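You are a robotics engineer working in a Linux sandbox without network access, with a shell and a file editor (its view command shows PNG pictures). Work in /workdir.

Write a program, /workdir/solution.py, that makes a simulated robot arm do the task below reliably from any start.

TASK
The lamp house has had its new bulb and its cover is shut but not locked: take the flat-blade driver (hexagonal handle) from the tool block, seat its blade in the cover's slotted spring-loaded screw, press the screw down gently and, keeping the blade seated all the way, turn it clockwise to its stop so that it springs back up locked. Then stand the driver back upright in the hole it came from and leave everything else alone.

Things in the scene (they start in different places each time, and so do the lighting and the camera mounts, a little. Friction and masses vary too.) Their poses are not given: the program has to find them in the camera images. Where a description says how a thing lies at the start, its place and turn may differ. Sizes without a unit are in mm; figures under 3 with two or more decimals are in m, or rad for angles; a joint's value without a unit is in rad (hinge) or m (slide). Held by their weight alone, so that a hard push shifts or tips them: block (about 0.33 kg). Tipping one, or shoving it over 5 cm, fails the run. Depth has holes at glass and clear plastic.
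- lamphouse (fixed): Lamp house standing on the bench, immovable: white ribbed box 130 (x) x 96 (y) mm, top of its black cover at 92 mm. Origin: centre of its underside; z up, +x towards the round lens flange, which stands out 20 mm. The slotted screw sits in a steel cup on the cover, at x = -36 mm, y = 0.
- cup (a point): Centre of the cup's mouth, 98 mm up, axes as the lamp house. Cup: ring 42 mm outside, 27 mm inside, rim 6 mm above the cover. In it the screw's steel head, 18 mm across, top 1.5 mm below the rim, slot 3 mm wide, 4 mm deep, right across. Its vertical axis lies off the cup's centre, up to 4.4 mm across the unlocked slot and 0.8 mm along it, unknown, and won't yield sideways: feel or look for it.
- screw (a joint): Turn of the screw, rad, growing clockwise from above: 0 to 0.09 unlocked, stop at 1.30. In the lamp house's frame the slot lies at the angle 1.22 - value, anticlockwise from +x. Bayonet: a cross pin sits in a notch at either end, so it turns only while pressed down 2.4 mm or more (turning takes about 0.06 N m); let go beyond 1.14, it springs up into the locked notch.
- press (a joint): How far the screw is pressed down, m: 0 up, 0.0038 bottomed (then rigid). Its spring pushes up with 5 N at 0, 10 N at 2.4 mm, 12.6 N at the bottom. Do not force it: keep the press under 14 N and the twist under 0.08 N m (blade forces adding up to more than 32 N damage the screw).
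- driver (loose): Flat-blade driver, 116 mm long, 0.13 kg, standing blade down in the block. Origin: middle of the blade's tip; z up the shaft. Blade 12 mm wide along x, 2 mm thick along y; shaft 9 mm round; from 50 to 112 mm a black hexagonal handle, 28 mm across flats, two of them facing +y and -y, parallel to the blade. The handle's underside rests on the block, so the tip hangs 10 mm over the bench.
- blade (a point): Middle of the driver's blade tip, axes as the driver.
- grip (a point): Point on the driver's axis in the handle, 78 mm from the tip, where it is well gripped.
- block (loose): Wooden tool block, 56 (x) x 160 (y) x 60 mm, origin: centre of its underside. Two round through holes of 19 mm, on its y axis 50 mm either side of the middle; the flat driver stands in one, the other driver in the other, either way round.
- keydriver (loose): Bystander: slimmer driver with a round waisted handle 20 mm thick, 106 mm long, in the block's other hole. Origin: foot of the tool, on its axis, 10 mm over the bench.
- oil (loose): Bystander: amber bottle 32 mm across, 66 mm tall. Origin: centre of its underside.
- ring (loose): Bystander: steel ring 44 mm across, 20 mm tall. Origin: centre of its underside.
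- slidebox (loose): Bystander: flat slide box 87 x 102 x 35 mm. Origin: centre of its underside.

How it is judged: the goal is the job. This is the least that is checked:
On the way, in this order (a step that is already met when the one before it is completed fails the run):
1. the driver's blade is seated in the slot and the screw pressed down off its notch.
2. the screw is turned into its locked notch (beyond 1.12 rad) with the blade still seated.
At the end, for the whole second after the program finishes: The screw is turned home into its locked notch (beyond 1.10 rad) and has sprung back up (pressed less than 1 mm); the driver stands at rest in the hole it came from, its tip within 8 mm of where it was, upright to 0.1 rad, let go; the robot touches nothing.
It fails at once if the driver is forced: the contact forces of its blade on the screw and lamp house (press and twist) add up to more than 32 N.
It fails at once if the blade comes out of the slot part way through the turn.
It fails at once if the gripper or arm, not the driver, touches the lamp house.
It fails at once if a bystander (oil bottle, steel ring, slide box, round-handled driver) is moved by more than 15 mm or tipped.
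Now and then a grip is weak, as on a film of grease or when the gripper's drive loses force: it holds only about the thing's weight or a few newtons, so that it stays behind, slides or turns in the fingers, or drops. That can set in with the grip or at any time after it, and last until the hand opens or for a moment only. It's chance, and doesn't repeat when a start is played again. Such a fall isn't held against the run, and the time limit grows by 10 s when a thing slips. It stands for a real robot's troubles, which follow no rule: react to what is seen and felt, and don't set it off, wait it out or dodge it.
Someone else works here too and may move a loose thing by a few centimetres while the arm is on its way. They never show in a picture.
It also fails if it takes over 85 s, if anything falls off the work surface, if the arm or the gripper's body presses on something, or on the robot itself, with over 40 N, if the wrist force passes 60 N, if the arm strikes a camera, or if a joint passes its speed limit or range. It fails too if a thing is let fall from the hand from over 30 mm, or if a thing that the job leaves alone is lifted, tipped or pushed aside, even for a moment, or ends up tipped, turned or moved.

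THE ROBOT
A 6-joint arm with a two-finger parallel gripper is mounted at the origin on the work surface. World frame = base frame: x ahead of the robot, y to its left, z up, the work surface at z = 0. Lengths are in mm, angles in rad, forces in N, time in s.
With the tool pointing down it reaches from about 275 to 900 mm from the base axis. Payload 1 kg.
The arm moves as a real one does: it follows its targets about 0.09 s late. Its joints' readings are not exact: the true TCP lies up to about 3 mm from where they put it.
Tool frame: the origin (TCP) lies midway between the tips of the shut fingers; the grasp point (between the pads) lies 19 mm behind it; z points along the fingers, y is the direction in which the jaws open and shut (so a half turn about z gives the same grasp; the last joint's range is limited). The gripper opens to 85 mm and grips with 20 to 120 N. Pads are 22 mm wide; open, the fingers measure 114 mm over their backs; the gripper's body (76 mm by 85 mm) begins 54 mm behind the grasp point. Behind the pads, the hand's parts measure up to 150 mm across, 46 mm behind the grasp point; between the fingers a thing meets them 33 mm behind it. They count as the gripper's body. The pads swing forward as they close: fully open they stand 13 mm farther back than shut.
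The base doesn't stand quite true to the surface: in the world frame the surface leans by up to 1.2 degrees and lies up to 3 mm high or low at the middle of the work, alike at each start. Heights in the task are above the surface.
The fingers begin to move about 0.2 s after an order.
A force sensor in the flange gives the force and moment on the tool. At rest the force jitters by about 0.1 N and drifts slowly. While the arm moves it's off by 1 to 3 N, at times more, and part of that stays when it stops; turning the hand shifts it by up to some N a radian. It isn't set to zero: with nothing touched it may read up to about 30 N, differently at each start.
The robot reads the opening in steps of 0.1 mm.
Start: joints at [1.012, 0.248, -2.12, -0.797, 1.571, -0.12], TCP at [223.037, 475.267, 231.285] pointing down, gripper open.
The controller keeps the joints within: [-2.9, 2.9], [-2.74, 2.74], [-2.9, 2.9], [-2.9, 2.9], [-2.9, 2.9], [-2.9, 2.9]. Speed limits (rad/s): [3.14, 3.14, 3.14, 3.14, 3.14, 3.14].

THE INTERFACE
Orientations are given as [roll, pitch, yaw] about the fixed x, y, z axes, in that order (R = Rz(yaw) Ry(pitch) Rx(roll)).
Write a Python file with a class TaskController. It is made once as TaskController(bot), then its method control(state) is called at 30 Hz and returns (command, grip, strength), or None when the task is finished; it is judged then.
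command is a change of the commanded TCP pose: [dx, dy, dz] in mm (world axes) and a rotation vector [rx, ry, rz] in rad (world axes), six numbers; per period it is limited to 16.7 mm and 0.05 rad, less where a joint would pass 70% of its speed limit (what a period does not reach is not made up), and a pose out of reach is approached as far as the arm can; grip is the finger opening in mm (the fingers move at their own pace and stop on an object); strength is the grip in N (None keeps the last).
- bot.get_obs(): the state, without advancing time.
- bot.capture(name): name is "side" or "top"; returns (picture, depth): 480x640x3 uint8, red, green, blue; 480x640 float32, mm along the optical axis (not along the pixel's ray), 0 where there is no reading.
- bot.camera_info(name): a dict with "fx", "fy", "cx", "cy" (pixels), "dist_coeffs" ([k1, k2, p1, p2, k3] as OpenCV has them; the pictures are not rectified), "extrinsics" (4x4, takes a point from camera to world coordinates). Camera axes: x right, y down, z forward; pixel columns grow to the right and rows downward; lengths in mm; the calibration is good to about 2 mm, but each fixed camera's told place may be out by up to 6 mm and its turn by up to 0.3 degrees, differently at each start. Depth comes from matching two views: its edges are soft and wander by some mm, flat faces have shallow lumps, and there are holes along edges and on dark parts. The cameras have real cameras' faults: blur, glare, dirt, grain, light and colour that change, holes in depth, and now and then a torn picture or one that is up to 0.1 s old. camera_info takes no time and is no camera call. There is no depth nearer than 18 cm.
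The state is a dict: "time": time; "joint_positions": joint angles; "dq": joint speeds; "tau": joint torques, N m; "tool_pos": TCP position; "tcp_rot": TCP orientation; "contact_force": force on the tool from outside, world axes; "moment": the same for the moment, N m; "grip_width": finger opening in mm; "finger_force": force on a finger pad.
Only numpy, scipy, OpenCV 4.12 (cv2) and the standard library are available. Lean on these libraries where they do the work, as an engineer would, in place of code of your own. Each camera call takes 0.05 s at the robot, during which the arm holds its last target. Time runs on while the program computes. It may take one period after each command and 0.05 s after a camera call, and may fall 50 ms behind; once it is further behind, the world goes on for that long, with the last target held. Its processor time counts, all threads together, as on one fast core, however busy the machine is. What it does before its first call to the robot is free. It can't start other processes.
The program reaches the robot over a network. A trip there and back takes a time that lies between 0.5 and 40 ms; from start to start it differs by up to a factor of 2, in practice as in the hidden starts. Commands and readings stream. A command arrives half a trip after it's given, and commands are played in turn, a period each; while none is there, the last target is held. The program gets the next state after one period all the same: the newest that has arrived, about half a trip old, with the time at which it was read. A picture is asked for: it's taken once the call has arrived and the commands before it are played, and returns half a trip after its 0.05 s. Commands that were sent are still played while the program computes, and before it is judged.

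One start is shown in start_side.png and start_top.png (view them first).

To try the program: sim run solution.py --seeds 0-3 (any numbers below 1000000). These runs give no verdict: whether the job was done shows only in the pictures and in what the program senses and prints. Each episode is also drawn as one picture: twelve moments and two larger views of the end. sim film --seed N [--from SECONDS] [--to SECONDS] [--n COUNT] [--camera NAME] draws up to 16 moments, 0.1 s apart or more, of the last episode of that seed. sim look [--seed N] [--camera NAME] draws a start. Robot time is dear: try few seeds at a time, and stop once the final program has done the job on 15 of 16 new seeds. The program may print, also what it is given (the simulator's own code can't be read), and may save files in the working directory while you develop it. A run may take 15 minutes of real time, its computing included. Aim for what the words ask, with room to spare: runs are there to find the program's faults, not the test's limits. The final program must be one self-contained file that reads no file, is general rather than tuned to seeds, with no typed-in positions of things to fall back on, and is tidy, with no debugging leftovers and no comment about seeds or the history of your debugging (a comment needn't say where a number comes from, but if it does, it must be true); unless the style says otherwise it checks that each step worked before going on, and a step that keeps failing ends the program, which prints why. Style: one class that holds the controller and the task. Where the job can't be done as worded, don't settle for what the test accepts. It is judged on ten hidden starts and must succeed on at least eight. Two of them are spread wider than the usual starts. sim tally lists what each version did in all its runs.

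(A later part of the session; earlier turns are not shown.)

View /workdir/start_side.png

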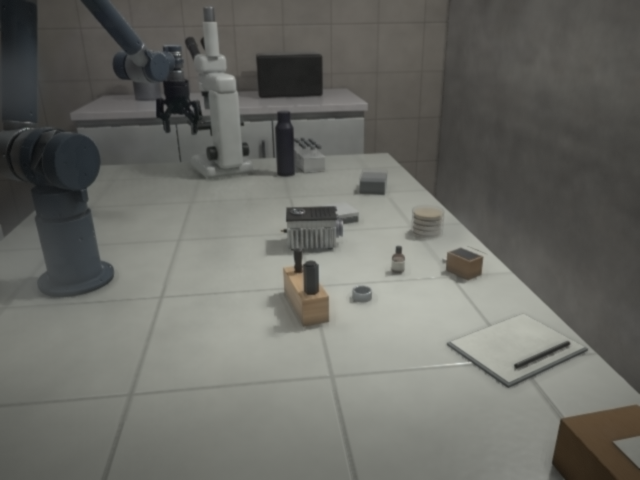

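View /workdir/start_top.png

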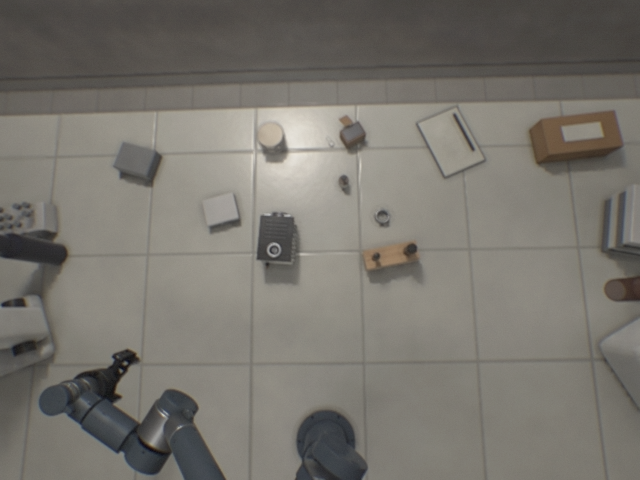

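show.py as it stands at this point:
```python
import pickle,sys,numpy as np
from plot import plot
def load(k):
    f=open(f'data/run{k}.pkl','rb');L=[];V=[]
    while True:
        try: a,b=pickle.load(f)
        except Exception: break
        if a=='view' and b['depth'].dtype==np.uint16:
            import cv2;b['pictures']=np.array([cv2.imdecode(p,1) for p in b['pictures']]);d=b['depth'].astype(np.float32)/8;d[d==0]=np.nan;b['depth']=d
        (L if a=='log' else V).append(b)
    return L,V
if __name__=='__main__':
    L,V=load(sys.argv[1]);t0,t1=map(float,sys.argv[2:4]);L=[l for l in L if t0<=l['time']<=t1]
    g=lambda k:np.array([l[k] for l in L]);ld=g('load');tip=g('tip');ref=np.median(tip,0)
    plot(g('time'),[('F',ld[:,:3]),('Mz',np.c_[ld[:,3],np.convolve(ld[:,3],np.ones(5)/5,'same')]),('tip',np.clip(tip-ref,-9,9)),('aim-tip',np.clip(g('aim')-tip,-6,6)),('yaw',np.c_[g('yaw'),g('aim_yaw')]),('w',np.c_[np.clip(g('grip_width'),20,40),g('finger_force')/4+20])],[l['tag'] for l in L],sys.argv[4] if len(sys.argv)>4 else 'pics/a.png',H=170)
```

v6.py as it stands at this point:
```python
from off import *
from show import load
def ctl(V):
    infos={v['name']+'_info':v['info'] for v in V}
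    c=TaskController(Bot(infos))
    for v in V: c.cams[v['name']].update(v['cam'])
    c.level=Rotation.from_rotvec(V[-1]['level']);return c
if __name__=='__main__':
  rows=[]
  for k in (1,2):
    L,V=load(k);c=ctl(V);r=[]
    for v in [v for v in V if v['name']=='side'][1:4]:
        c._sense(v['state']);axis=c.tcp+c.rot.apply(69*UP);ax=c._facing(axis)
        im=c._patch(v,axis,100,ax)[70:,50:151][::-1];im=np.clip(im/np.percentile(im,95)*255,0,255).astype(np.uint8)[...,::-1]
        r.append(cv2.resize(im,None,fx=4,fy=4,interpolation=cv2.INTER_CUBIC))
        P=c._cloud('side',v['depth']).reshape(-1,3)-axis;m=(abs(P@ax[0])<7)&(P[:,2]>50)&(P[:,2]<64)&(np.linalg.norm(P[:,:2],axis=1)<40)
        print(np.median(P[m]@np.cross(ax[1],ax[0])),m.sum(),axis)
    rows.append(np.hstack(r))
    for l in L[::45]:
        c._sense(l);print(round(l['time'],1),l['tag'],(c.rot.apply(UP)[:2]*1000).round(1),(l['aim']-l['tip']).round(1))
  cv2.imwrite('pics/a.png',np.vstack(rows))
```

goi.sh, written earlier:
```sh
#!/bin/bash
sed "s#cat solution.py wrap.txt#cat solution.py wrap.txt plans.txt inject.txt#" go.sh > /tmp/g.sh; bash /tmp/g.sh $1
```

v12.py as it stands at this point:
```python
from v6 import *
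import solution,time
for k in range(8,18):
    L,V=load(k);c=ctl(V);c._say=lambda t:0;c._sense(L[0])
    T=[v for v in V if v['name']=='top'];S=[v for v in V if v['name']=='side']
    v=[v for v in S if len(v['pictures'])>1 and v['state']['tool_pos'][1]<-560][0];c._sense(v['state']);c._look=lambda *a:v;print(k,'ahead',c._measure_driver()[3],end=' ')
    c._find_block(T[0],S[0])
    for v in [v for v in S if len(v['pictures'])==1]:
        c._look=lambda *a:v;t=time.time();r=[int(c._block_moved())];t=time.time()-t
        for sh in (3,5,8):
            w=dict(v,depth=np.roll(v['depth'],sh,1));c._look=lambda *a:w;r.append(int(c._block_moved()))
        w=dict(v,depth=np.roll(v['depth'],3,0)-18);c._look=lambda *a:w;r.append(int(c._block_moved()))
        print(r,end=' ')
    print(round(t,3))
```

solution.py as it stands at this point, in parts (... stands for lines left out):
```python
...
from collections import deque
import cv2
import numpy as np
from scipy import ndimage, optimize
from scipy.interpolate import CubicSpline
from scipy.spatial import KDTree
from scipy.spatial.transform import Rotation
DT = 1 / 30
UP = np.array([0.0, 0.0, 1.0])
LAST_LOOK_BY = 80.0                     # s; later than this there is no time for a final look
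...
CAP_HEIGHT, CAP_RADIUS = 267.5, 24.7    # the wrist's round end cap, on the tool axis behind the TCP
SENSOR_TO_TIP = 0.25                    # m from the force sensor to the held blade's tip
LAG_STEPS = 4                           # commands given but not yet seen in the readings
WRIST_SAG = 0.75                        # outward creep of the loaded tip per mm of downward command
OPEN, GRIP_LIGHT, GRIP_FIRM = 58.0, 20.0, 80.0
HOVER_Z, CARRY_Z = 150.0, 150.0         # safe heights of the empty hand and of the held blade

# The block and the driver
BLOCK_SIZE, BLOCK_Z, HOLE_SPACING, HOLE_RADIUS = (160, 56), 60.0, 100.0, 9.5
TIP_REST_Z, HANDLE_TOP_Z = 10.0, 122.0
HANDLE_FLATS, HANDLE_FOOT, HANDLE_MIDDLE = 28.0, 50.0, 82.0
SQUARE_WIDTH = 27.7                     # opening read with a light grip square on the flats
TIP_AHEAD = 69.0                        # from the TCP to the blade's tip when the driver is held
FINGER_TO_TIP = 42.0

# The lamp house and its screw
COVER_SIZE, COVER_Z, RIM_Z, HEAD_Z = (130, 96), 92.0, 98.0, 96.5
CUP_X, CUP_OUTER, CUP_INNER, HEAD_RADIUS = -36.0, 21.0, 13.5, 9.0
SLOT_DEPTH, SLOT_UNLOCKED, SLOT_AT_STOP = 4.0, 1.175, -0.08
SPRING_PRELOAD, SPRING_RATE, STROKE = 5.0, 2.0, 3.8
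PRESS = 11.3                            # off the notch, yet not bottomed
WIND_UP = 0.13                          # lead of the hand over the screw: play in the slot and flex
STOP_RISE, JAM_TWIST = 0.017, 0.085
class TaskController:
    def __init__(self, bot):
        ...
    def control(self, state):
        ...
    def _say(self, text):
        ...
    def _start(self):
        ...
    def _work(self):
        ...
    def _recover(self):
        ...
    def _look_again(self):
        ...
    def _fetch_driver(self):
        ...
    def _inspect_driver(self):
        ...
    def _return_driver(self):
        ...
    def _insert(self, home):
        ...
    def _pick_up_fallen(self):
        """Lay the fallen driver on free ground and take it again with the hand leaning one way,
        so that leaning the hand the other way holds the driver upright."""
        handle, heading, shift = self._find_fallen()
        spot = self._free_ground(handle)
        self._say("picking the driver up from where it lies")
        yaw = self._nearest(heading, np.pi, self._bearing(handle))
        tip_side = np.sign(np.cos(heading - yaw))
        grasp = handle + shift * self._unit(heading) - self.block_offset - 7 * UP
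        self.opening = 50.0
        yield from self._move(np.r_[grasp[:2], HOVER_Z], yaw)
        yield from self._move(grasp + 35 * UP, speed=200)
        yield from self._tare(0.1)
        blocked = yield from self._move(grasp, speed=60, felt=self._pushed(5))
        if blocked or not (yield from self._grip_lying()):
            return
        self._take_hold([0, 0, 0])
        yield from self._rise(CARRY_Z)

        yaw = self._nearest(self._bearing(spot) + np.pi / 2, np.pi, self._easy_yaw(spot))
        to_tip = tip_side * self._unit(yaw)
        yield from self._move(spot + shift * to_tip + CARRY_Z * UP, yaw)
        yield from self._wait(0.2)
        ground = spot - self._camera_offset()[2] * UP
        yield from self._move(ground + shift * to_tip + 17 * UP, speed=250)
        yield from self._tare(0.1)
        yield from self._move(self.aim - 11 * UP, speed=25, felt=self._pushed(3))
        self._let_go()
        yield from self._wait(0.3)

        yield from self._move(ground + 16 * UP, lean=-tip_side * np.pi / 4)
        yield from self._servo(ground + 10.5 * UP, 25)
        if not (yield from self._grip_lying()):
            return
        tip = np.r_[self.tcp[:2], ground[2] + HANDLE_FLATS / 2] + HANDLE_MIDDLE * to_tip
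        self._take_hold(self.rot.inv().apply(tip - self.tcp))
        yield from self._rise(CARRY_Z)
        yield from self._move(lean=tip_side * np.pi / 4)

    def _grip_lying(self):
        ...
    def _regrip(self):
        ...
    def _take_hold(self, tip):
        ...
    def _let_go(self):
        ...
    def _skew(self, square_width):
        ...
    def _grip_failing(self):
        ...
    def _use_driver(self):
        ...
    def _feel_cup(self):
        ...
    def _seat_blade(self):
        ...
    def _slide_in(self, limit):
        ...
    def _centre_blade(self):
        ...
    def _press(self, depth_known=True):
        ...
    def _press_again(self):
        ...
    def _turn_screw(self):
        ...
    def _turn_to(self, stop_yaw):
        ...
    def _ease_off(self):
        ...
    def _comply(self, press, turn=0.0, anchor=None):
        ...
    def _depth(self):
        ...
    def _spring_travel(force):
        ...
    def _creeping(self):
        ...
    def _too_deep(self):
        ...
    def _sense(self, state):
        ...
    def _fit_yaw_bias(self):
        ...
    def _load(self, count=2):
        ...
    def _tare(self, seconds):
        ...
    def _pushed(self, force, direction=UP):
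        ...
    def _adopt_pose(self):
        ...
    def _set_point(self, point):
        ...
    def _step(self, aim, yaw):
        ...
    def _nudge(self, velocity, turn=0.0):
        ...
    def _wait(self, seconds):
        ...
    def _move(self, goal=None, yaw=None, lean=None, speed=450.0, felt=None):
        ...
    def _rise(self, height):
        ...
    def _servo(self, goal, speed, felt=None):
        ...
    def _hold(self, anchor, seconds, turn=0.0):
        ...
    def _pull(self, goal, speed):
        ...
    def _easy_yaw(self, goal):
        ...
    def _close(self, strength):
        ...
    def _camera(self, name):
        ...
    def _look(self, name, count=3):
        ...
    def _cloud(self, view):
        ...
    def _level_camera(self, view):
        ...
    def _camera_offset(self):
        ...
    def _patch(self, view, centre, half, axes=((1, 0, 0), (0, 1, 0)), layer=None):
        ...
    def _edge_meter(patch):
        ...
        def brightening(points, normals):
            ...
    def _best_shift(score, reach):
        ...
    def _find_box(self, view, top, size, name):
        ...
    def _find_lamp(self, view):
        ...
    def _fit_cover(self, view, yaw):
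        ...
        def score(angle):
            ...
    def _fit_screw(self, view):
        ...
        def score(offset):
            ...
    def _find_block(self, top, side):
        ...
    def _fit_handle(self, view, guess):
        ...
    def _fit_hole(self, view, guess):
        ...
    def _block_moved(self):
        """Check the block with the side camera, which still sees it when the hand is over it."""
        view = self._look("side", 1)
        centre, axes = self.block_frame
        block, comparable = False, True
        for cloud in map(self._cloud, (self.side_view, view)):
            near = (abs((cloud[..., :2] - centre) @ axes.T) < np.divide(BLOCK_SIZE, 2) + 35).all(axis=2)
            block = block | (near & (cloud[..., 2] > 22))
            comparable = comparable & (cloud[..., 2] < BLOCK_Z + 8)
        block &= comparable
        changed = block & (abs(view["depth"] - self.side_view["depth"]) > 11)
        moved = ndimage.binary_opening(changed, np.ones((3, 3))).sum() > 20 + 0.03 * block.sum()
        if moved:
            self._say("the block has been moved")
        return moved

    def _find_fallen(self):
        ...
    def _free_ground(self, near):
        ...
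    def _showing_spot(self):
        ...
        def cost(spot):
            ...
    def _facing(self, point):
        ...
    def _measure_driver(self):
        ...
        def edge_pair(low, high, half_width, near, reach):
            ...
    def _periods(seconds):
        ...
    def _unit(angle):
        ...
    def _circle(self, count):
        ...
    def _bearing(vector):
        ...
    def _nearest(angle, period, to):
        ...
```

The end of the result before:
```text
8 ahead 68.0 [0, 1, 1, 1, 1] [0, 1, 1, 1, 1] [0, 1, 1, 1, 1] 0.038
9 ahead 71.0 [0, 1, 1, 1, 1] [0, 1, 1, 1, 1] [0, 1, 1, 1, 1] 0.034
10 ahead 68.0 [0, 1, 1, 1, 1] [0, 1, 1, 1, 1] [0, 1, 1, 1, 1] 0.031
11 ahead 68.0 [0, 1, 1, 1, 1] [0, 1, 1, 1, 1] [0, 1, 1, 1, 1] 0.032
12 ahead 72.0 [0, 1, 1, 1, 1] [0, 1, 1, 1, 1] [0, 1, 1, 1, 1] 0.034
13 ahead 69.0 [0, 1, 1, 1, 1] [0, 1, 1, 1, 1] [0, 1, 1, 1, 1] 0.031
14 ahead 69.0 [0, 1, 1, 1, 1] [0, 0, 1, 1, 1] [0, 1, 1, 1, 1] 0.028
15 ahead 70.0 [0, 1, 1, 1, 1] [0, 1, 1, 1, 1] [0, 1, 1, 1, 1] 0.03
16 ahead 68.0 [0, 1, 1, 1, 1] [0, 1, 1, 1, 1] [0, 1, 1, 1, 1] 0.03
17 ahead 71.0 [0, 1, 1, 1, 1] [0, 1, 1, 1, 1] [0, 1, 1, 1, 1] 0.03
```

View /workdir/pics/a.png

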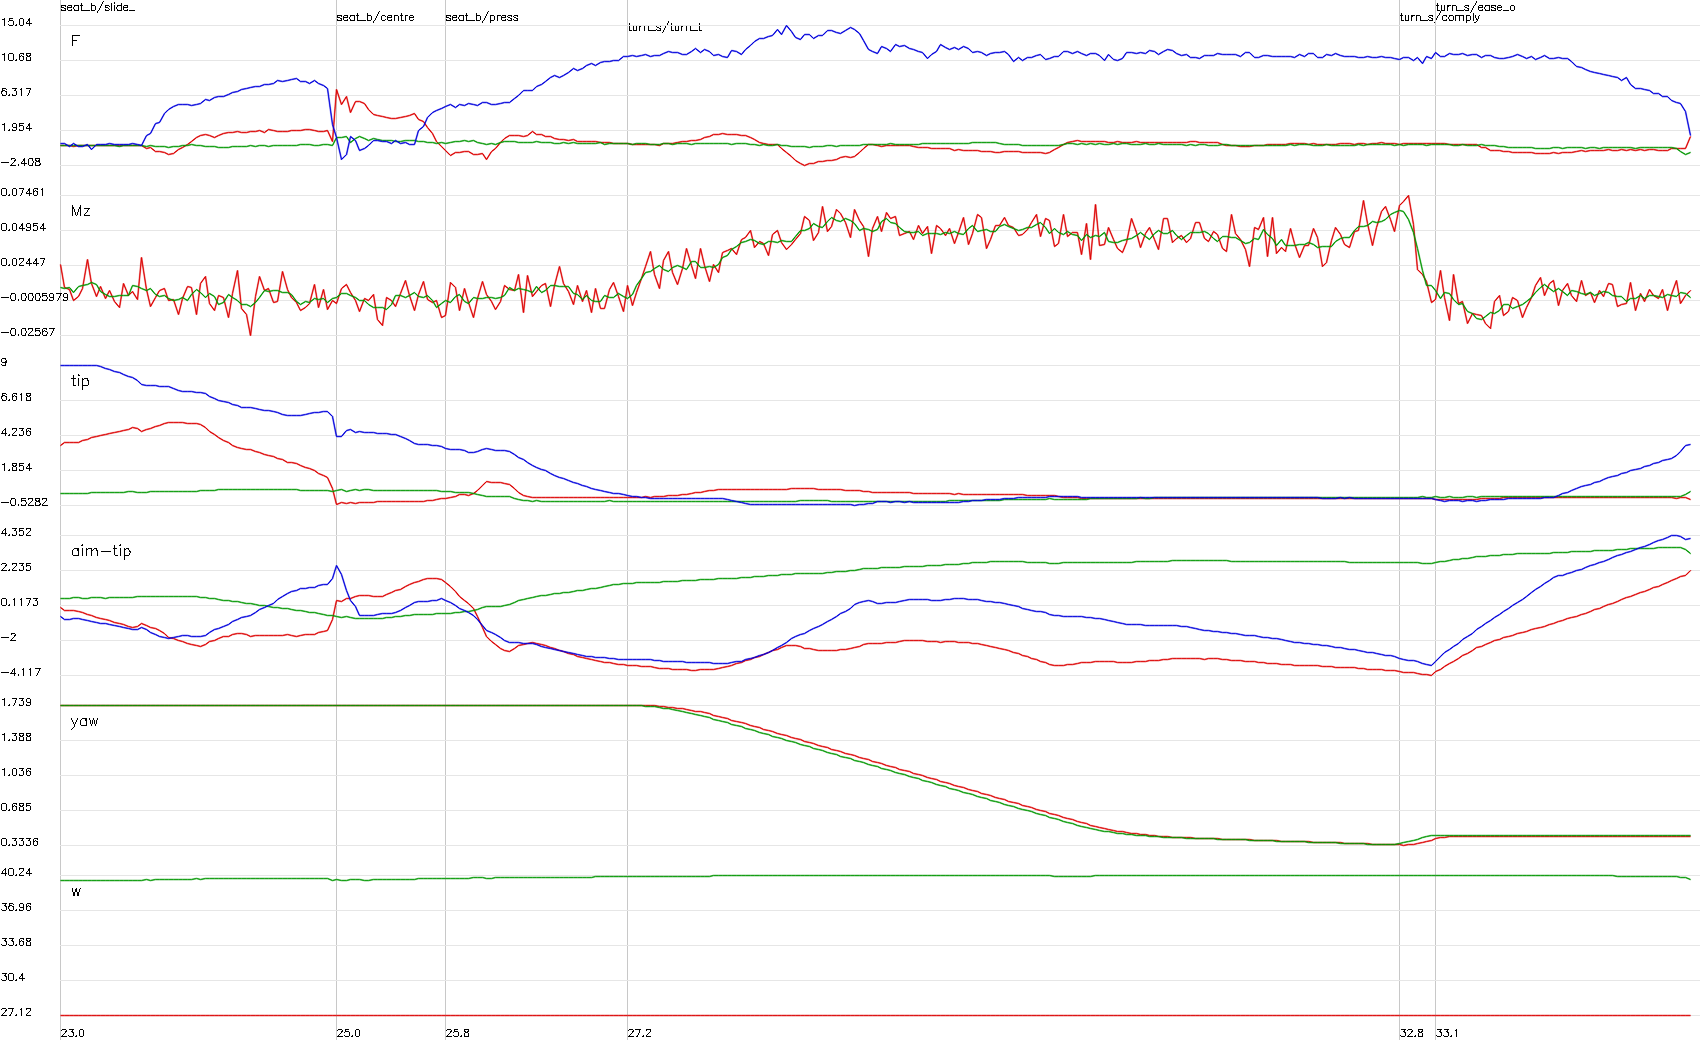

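```bash
cd /workdir; sed -i 's/^FINGER_TO_TIP = 42.0$/FINGER_TO_TIP = 42.0                    # TIP_AHEAD less the length of handle seen below the fingers/' solution.py
cat >> inject.txt <<'E'
    def _block_moved(s):
        s.nb=getattr(s,'nb',0)+1
        if s.plan[0]=='moved' and s.nb in (2,5): s._say('[forced moved]');return True
        return super()._block_moved()
E
echo "PLANS={576.3:('_slide_in',0.0,28.0,20),612.7:('_feel_cup',1.2,40,0.5),536.8:('moved',0,0,0),545.6:('_fetch_driver',0.0,29,0.35),519.2:('_return_driver',0.0,40,0.5)}" > plans.txt; ./goi.sh 4-8
```

```text
seed 4: ran (57.32 s, 0.17 s of it while the program computed)
  peaks (forces smoothed over 0.04 s; joint_speed as a share of its limit): {'wrist_N': 10.52, 'joint_speed': 0.42}
    PLAN ('_slide_in', 0.0, 28.0, 20)
     11.5 s    [point [ 2.22  0.   69.39] blade -2.09 cup [576.32 169.88] lamp -0.22 hole [ 626.82 -263.22] screw -2.6]
     21.5 s    [felt-seen [ 1.97 -1.35 -1.94]]
     26.0 s  the driver slips in the fingers: gripping it afresh
     28.9 s  the blade is seated and the screw pressed
     34.7 s    [resists at -0.016 [ 0.16 -0.12 11.51  0.07] depth 7.69 centre 2.4 3.8]
     38.0 s  the screw has sprung up into its locked notch
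     44.7 s  the block has been moved
     55.7 s    [driver moved [-1.87 -0.78]]
     55.7 s  done: the screw is locked and the driver is back in its hole
seed 5: ran (82.36 s, 0.17 s of it while the program computed)
  peaks (forces smoothed over 0.04 s; joint_speed as a share of its limit): {'wrist_N': 11.5, 'joint_speed': 0.6}
    PLAN ('_feel_cup', 1.2, 40, 0.5)
     11.4 s    [point [ 2.44  0.   69.46] blade 0.00 cup [612.69 185.33] lamp -0.02 hole [ 578.73 -217.36] screw -3.5]
     13.5 s  the driver has left the hand
     15.8 s  picking the driver up from where it lies
     37.7 s    [driver moved [ 0.71 -2.86]]
     48.5 s    [point [ 1.76  0.   70.49] blade -2.09 cup [612.69 185.33] lamp -0.02 hole [ 578.73 -217.36] screw -3.5]
     58.9 s    [felt-seen [ 1.56 -2.77 -2.07]]
     64.2 s  the blade is seated and the screw pressed
     68.9 s    [resists at 0.029 [-0.99 -0.15 12.07  0.07] depth 7.83 centre 0.8 -1.0]
     72.2 s  the screw has sprung up into its locked notch
     80.8 s    [driver moved [0.76 2.04]]
     80.8 s  done: the screw is locked and the driver is back in its hole
seed 6: ran (55.08 s, 0.16 s of it while the program computed)
  peaks (forces smoothed over 0.04 s; joint_speed as a share of its limit): {'wrist_N': 10.44, 'joint_speed': 0.42}
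    PLAN ('moved', 0, 0, 0)
      4.6 s  [forced moved]
      7.0 s    [driver moved [-0.15 -0.29]]
     18.0 s    [point [ 0.86  0.   69.47] blade -2.09 cup [536.6  137.58] lamp 0.07 hole [583.67 -24.76] screw -0.3]
     28.2 s    [felt-seen [ 2.39 -0.02 -1.15]]
     32.8 s  the blade is seated and the screw pressed
     38.0 s    [resists at 0.008 [ 0.16 -0.13 11.56  0.06] depth 7.64 centre 0.0 -0.4]
     40.8 s  the screw has sprung up into its locked notch
     41.5 s  [forced moved]
     53.5 s    [driver moved [0.87 0.64]]
     53.5 s  done: the screw is locked and the driver is back in its hole
seed 7: ran (53.84 s, 0.18 s of it while the program computed)
  peaks (forces smoothed over 0.04 s; joint_speed as a share of its limit): {'wrist_N': 11.14, 'joint_speed': 0.42}
    PLAN ('_fetch_driver', 0.0, 29, 0.35)
      6.8 s  the driver has left the hand
      8.7 s    [driver moved [-0.95  1.86]]
     18.6 s    [point [ 1.54  0.   69.18] blade -2.09 cup [545.63 208.83] lamp -0.07 hole [ 415.25 -244.93] screw 0.3]
     29.1 s    [felt-seen [ 2.09 -2.53 -1.83]]
     34.7 s  the blade is seated and the screw pressed
     40.5 s    [resists at -0.022 [-0.21 -0.09 11.31  0.05] depth 7.68 centre 0.8 0.1]
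     43.9 s  the screw has sprung up into its locked notch
     52.2 s    [driver moved [1.22 1.03]]
     52.2 s  done: the screw is locked and the driver is back in its hole
seed 8: ran (63.39 s, 0.15 s of it while the program computed)
  peaks (forces smoothed over 0.04 s; joint_speed as a share of its limit): {'wrist_N': 12.75, 'joint_speed': 0.43}
    PLAN ('_return_driver', 0.0, 40, 0.5)
     11.6 s    [point [-0.44  0.   69.43] blade -2.09 cup [519.23 196.84] lamp 0.49 hole [ 531.33 -113.94] screw -1.0]
     21.8 s    [felt-seen [ 3.38  1.56 -0.94]]
     27.0 s  the blade is seated and the screw pressed
     33.0 s    [resists at -0.030 [-0.36  0.39 10.97  0.05] depth 7.64 centre 1.8 0.2]
     36.1 s  the screw has sprung up into its locked notch
     37.0 s  the driver has left the hand
     39.3 s  picking the driver up from where it lies
     61.8 s    [driver moved [-1.11 -1.03]]
     61.8 s  done: the screw is locked and the driver is back in its hole
5 run
```

```bash
cd /workdir; python3 show.py 5 15 36 pics/b.png; python3 - <<'E'
from v6 import *
L,V=load(4);c=ctl(V);S=[v for v in V if v['name']=='side'];T=[v for v in V if v['name']=='top']
c._find_block(T[0],S[0]);ims=[]
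for v in [S[0]]+[v for v in S if len(v['pictures'])==1]:
    centre,axes=c.block_frame;block,comp=False,True
    for cl in map(c._cloud,(S[0],v)):
        block=block|((abs((cl[...,:2]-centre)@axes.T)<np.array([80,28])+35).all(2)&(cl[...,2]>22));comp=comp&(cl[...,2]<68)
    block&=comp;ch=block&(abs(v['depth']-S[0]['depth'])>11);o=ndimage.binary_opening(ch,np.ones((3,3)));print(v['state']['time'],block.sum(),ch.sum(),o.sum())
    im=np.clip(v['pictures'][0][...,::-1]*3.,0,255).astype(np.uint8);im[block]//=2;im[ch]=(0,255,255);im[o]=(0,0,255);ims.append(cv2.resize(im[220:350,300:400],None,fx=3.5,fy=3.5,interpolation=0))
cv2.imwrite('pics/a.png',np.hstack(ims))
E
```

View /workdir/pics/a.png

View /workdir/pics/b.png

```text
0.05 1129 0 0
3.9583 1094 64 0
5.1167 815 22 0
44.7333 1062 150 70
48.6917 1104 177 33
```

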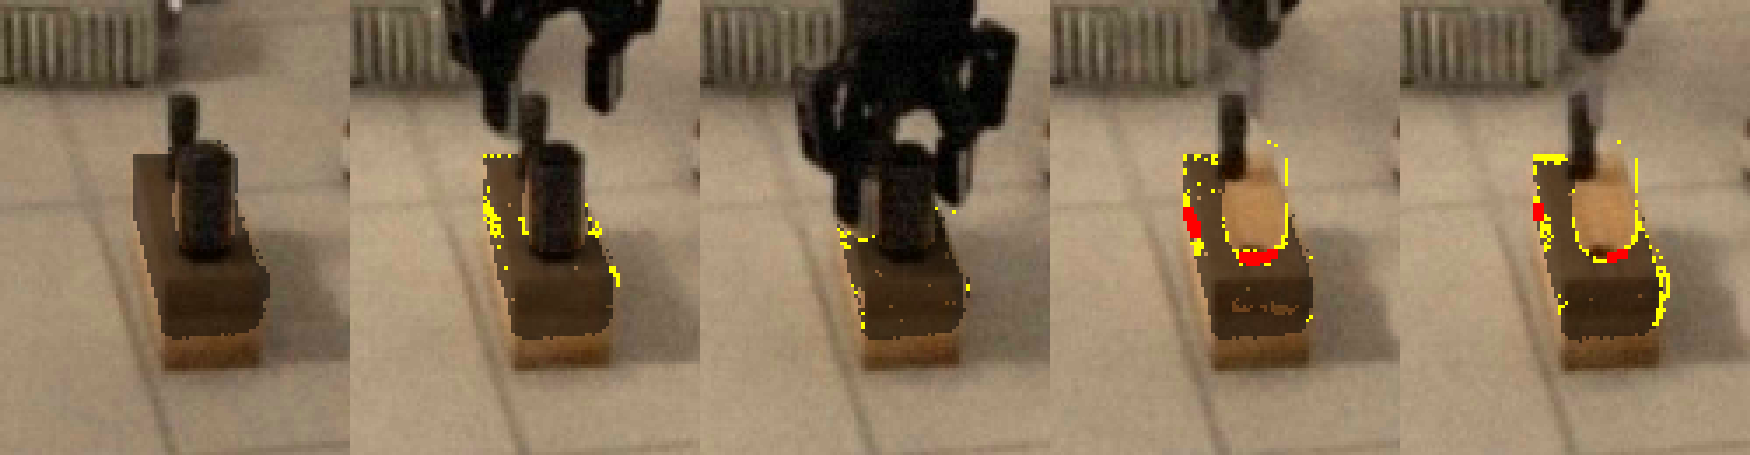

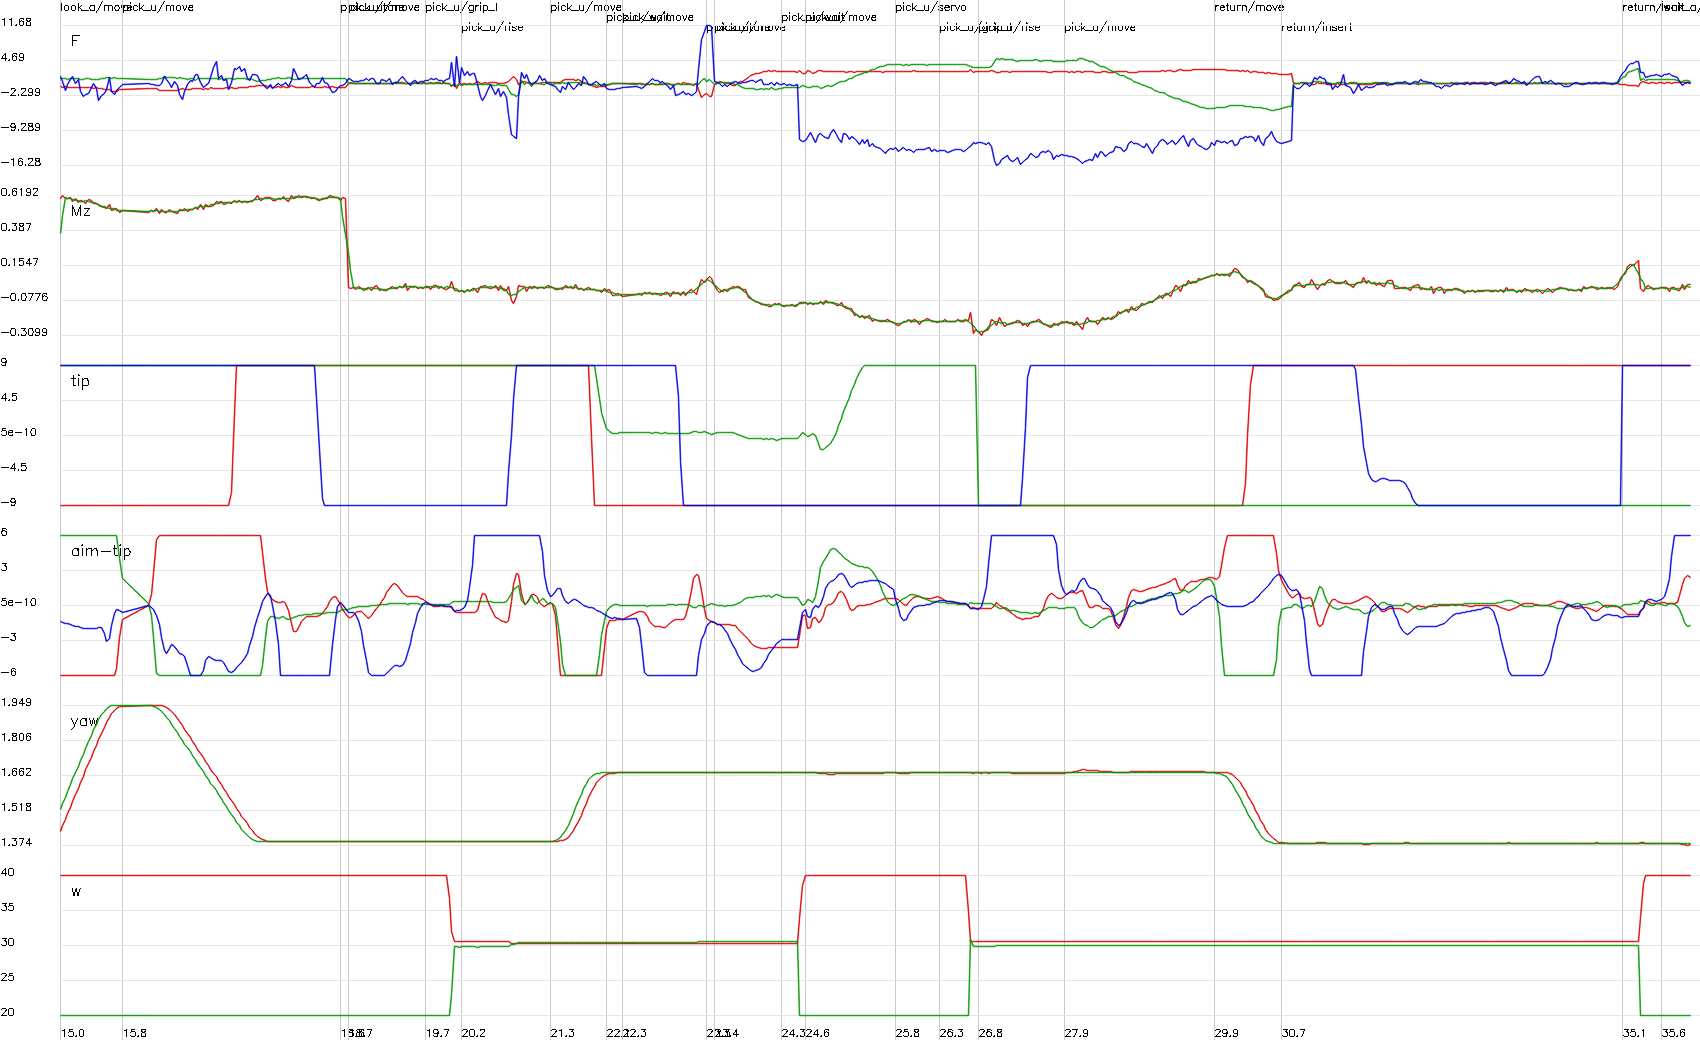

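```bash
cd /workdir; python3 - <<'E'
s=open('solution.py').read()
def rep(a,b):
    global s
    assert a in s,a
    s=s.replace(a,b)
rep('''        block, comparable = False, True
''','''        block = hidden = False
''')
rep('''            comparable = comparable & (cloud[..., 2] < BLOCK_Z + 8)
        block &= comparable
''','''            hidden = hidden | (cloud[..., 2] > BLOCK_Z + 10)
        block &= cv2.dilate(hidden.astype(np.uint8), np.ones((7, 7))) == 0
''')
rep("np.ones((3, 3))).sum() > 20 + 0.03 * block.sum()","np.ones((4, 4))).sum() > 30 + 0.03 * block.sum()")
rep('''        self._take_hold([0, 0, 0])
''','''        self._take_hold([0, 0, 0])
        if shift:
            yield from self._move(self.aim + 8 * self._unit(heading) + 6 * UP)
''')
rep('''shift * to_tip + 17 * UP, speed=250)
        yield from self._tare(0.1)
        yield from self._move(self.aim - 11 * UP, speed=25, felt=self._pushed(3))''','''shift * to_tip + 32 * UP, speed=250)
        yield from self._tare(0.15)
        yield from self._move(self.aim - 26 * UP, speed=40, felt=self._pushed(4))''')
open('solution.py','w').write(s)
t=open('v12.py').read().replace("range(8,18)","range(4,18)").replace("(3,5,8)","(5,8,12)");open('v12.py','w').write(t)
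E
python3 v12.py; python3 -m pyflakes solution.py 2>/dev/null; awk 'length>120' solution.py; sim run solution.py --seeds 100-107
```

```text
4 ahead 70.0 [0, 1, 1, 1, 1] [0, 1, 1, 1, 1] [0, 1, 1, 1, 1] [0, 1, 1, 1, 1] 0.032
5 ahead 68.0 [0, 1, 1, 1, 1] [0, 1, 1, 1, 1] [0, 1, 1, 1, 1] [0, 1, 1, 1, 1] [0, 1, 1, 1, 1] [0, 1, 1, 1, 1] 0.027
6 ahead 68.0 [0, 1, 1, 1, 1] [0, 1, 1, 1, 1] [0, 1, 1, 1, 1] [0, 1, 1, 1, 1] 0.028
7 ahead 68.0 [0, 1, 1, 1, 1] [0, 1, 1, 1, 1] [0, 1, 1, 1, 1] [0, 1, 1, 1, 1] [0, 1, 1, 1, 1] 0.027
8 ahead 68.0 [0, 1, 1, 1, 1] [0, 1, 1, 1, 1] [0, 1, 1, 1, 1] 0.027
9 ahead 71.0 [0, 1, 1, 1, 1] [0, 1, 1, 1, 1] [0, 1, 1, 1, 1] 0.027
10 ahead 68.0 [0, 1, 1, 1, 1] [0, 1, 1, 1, 1] [0, 1, 1, 1, 1] 0.027
11 ahead 68.0 [0, 1, 1, 1, 1] [0, 1, 1, 1, 1] [0, 1, 1, 1, 1] 0.027
12 ahead 72.0 [0, 1, 1, 1, 1] [0, 1, 1, 1, 1] [0, 1, 1, 1, 1] 0.027
13 ahead 69.0 [0, 1, 1, 1, 1] [0, 1, 1, 1, 1] [0, 1, 1, 1, 1] 0.028
14 ahead 69.0 [0, 1, 1, 1, 1] [0, 1, 1, 1, 1] [0, 1, 1, 1, 1] 0.027
15 ahead 70.0 [0, 1, 1, 1, 1] [0, 1, 1, 1, 1] [0, 1, 1, 1, 1] 0.027
16 ahead 68.0 [0, 1, 1, 1, 1] [0, 1, 1, 1, 1] [0, 1, 1, 1, 1] 0.026
17 ahead 71.0 [0, 1, 1, 1, 1] [0, 1, 1, 1, 1] [0, 1, 1, 1, 1] 0.027
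seed 100: ran (46.28 s, 0.17 s of it while the program computed)
  peaks (forces smoothed over 0.04 s; joint_speed as a share of its limit): {'wrist_N': 11.85, 'joint_speed': 0.42}
  printed:
     26.9 s  the blade is seated and the screw pressed
     36.0 s  the screw has sprung up into its locked notch
     44.7 s  done: the screw is locked and the driver is back in its hole
seed 101: ran (46.73 s, 0.16 s of it while the program computed)
  peaks (forces smoothed over 0.04 s; joint_speed as a share of its limit): {'wrist_N': 11.13, 'joint_speed': 0.42}
  printed:
     28.8 s  the blade is seated and the screw pressed
     36.9 s  the screw has sprung up into its locked notch
     45.1 s  done: the screw is locked and the driver is back in its hole
seed 102: ran (46.11 s, 0.17 s of it while the program computed)
  peaks (forces smoothed over 0.04 s; joint_speed as a share of its limit): {'wrist_N': 10.36, 'joint_speed': 0.42}
  printed:
     26.9 s  the blade is seated and the screw pressed
     36.2 s  the screw has sprung up into its locked notch
     44.5 s  done: the screw is locked and the driver is back in its hole
seed 103: ran (45.78 s, 0.17 s of it while the program computed)
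  peaks (forces smoothed over 0.04 s; joint_speed as a share of its limit): {'wrist_N': 10.91, 'joint_speed': 0.47}
  printed:
     26.8 s  the blade is seated and the screw pressed
     35.9 s  the screw has sprung up into its locked notch
     44.2 s  done: the screw is locked and the driver is back in its hole
seed 104: ran (48.38 s, 0.17 s of it while the program computed)
  peaks (forces smoothed over 0.04 s; joint_speed as a share of its limit): {'wrist_N': 10.78, 'joint_speed': 0.45}
  printed:
     26.6 s  the blade is seated and the screw pressed
     36.7 s  the screw has sprung up into its locked notch
     39.9 s  the blade caught the hole's lip
     46.8 s  done: the screw is locked and the driver is back in its hole
seed 105: ran (45.13 s, 0.17 s of it while the program computed)
  peaks (forces smoothed over 0.04 s; joint_speed as a share of its limit): {'wrist_N': 11.63, 'joint_speed': 0.42}
  printed:
     26.5 s  the blade is seated and the screw pressed
     35.2 s  the screw has sprung up into its locked notch
     43.5 s  done: the screw is locked and the driver is back in its hole
seed 106: ran (47.66 s, 0.17 s of it while the program computed)
  peaks (forces smoothed over 0.04 s; joint_speed as a share of its limit): {'wrist_N': 10.84, 'joint_speed': 0.43}
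  printed:
     29.5 s  the blade is seated and the screw pressed
     37.9 s  the screw has sprung up into its locked notch
     46.0 s  done: the screw is locked and the driver is back in its hole
seed 107: ran (45.33 s, 0.17 s of it while the program computed)
  peaks (forces smoothed over 0.04 s; joint_speed as a share of its limit): {'wrist_N': 10.96, 'joint_speed': 0.42}
  printed:
     26.2 s  the blade is seated and the screw pressed
     35.5 s  the screw has sprung up into its locked notch
     43.7 s  done: the screw is locked and the driver is back in its hole
seed 100 drawn, picture: /workdir/pics/film_53_100.png
seed 101 drawn, picture: /workdir/pics/film_53_101.png
seed 102 drawn, picture: /workdir/pics/film_53_102.png
seed 103 drawn, picture: /workdir/pics/film_53_103.png
seed 104 drawn, picture: /workdir/pics/film_53_104.png
seed 105 drawn, picture: /workdir/pics/film_53_105.png
seed 106 drawn, picture: /workdir/pics/film_53_106.png
seed 107 drawn, picture: /workdir/pics/film_53_107.png
8 run
```

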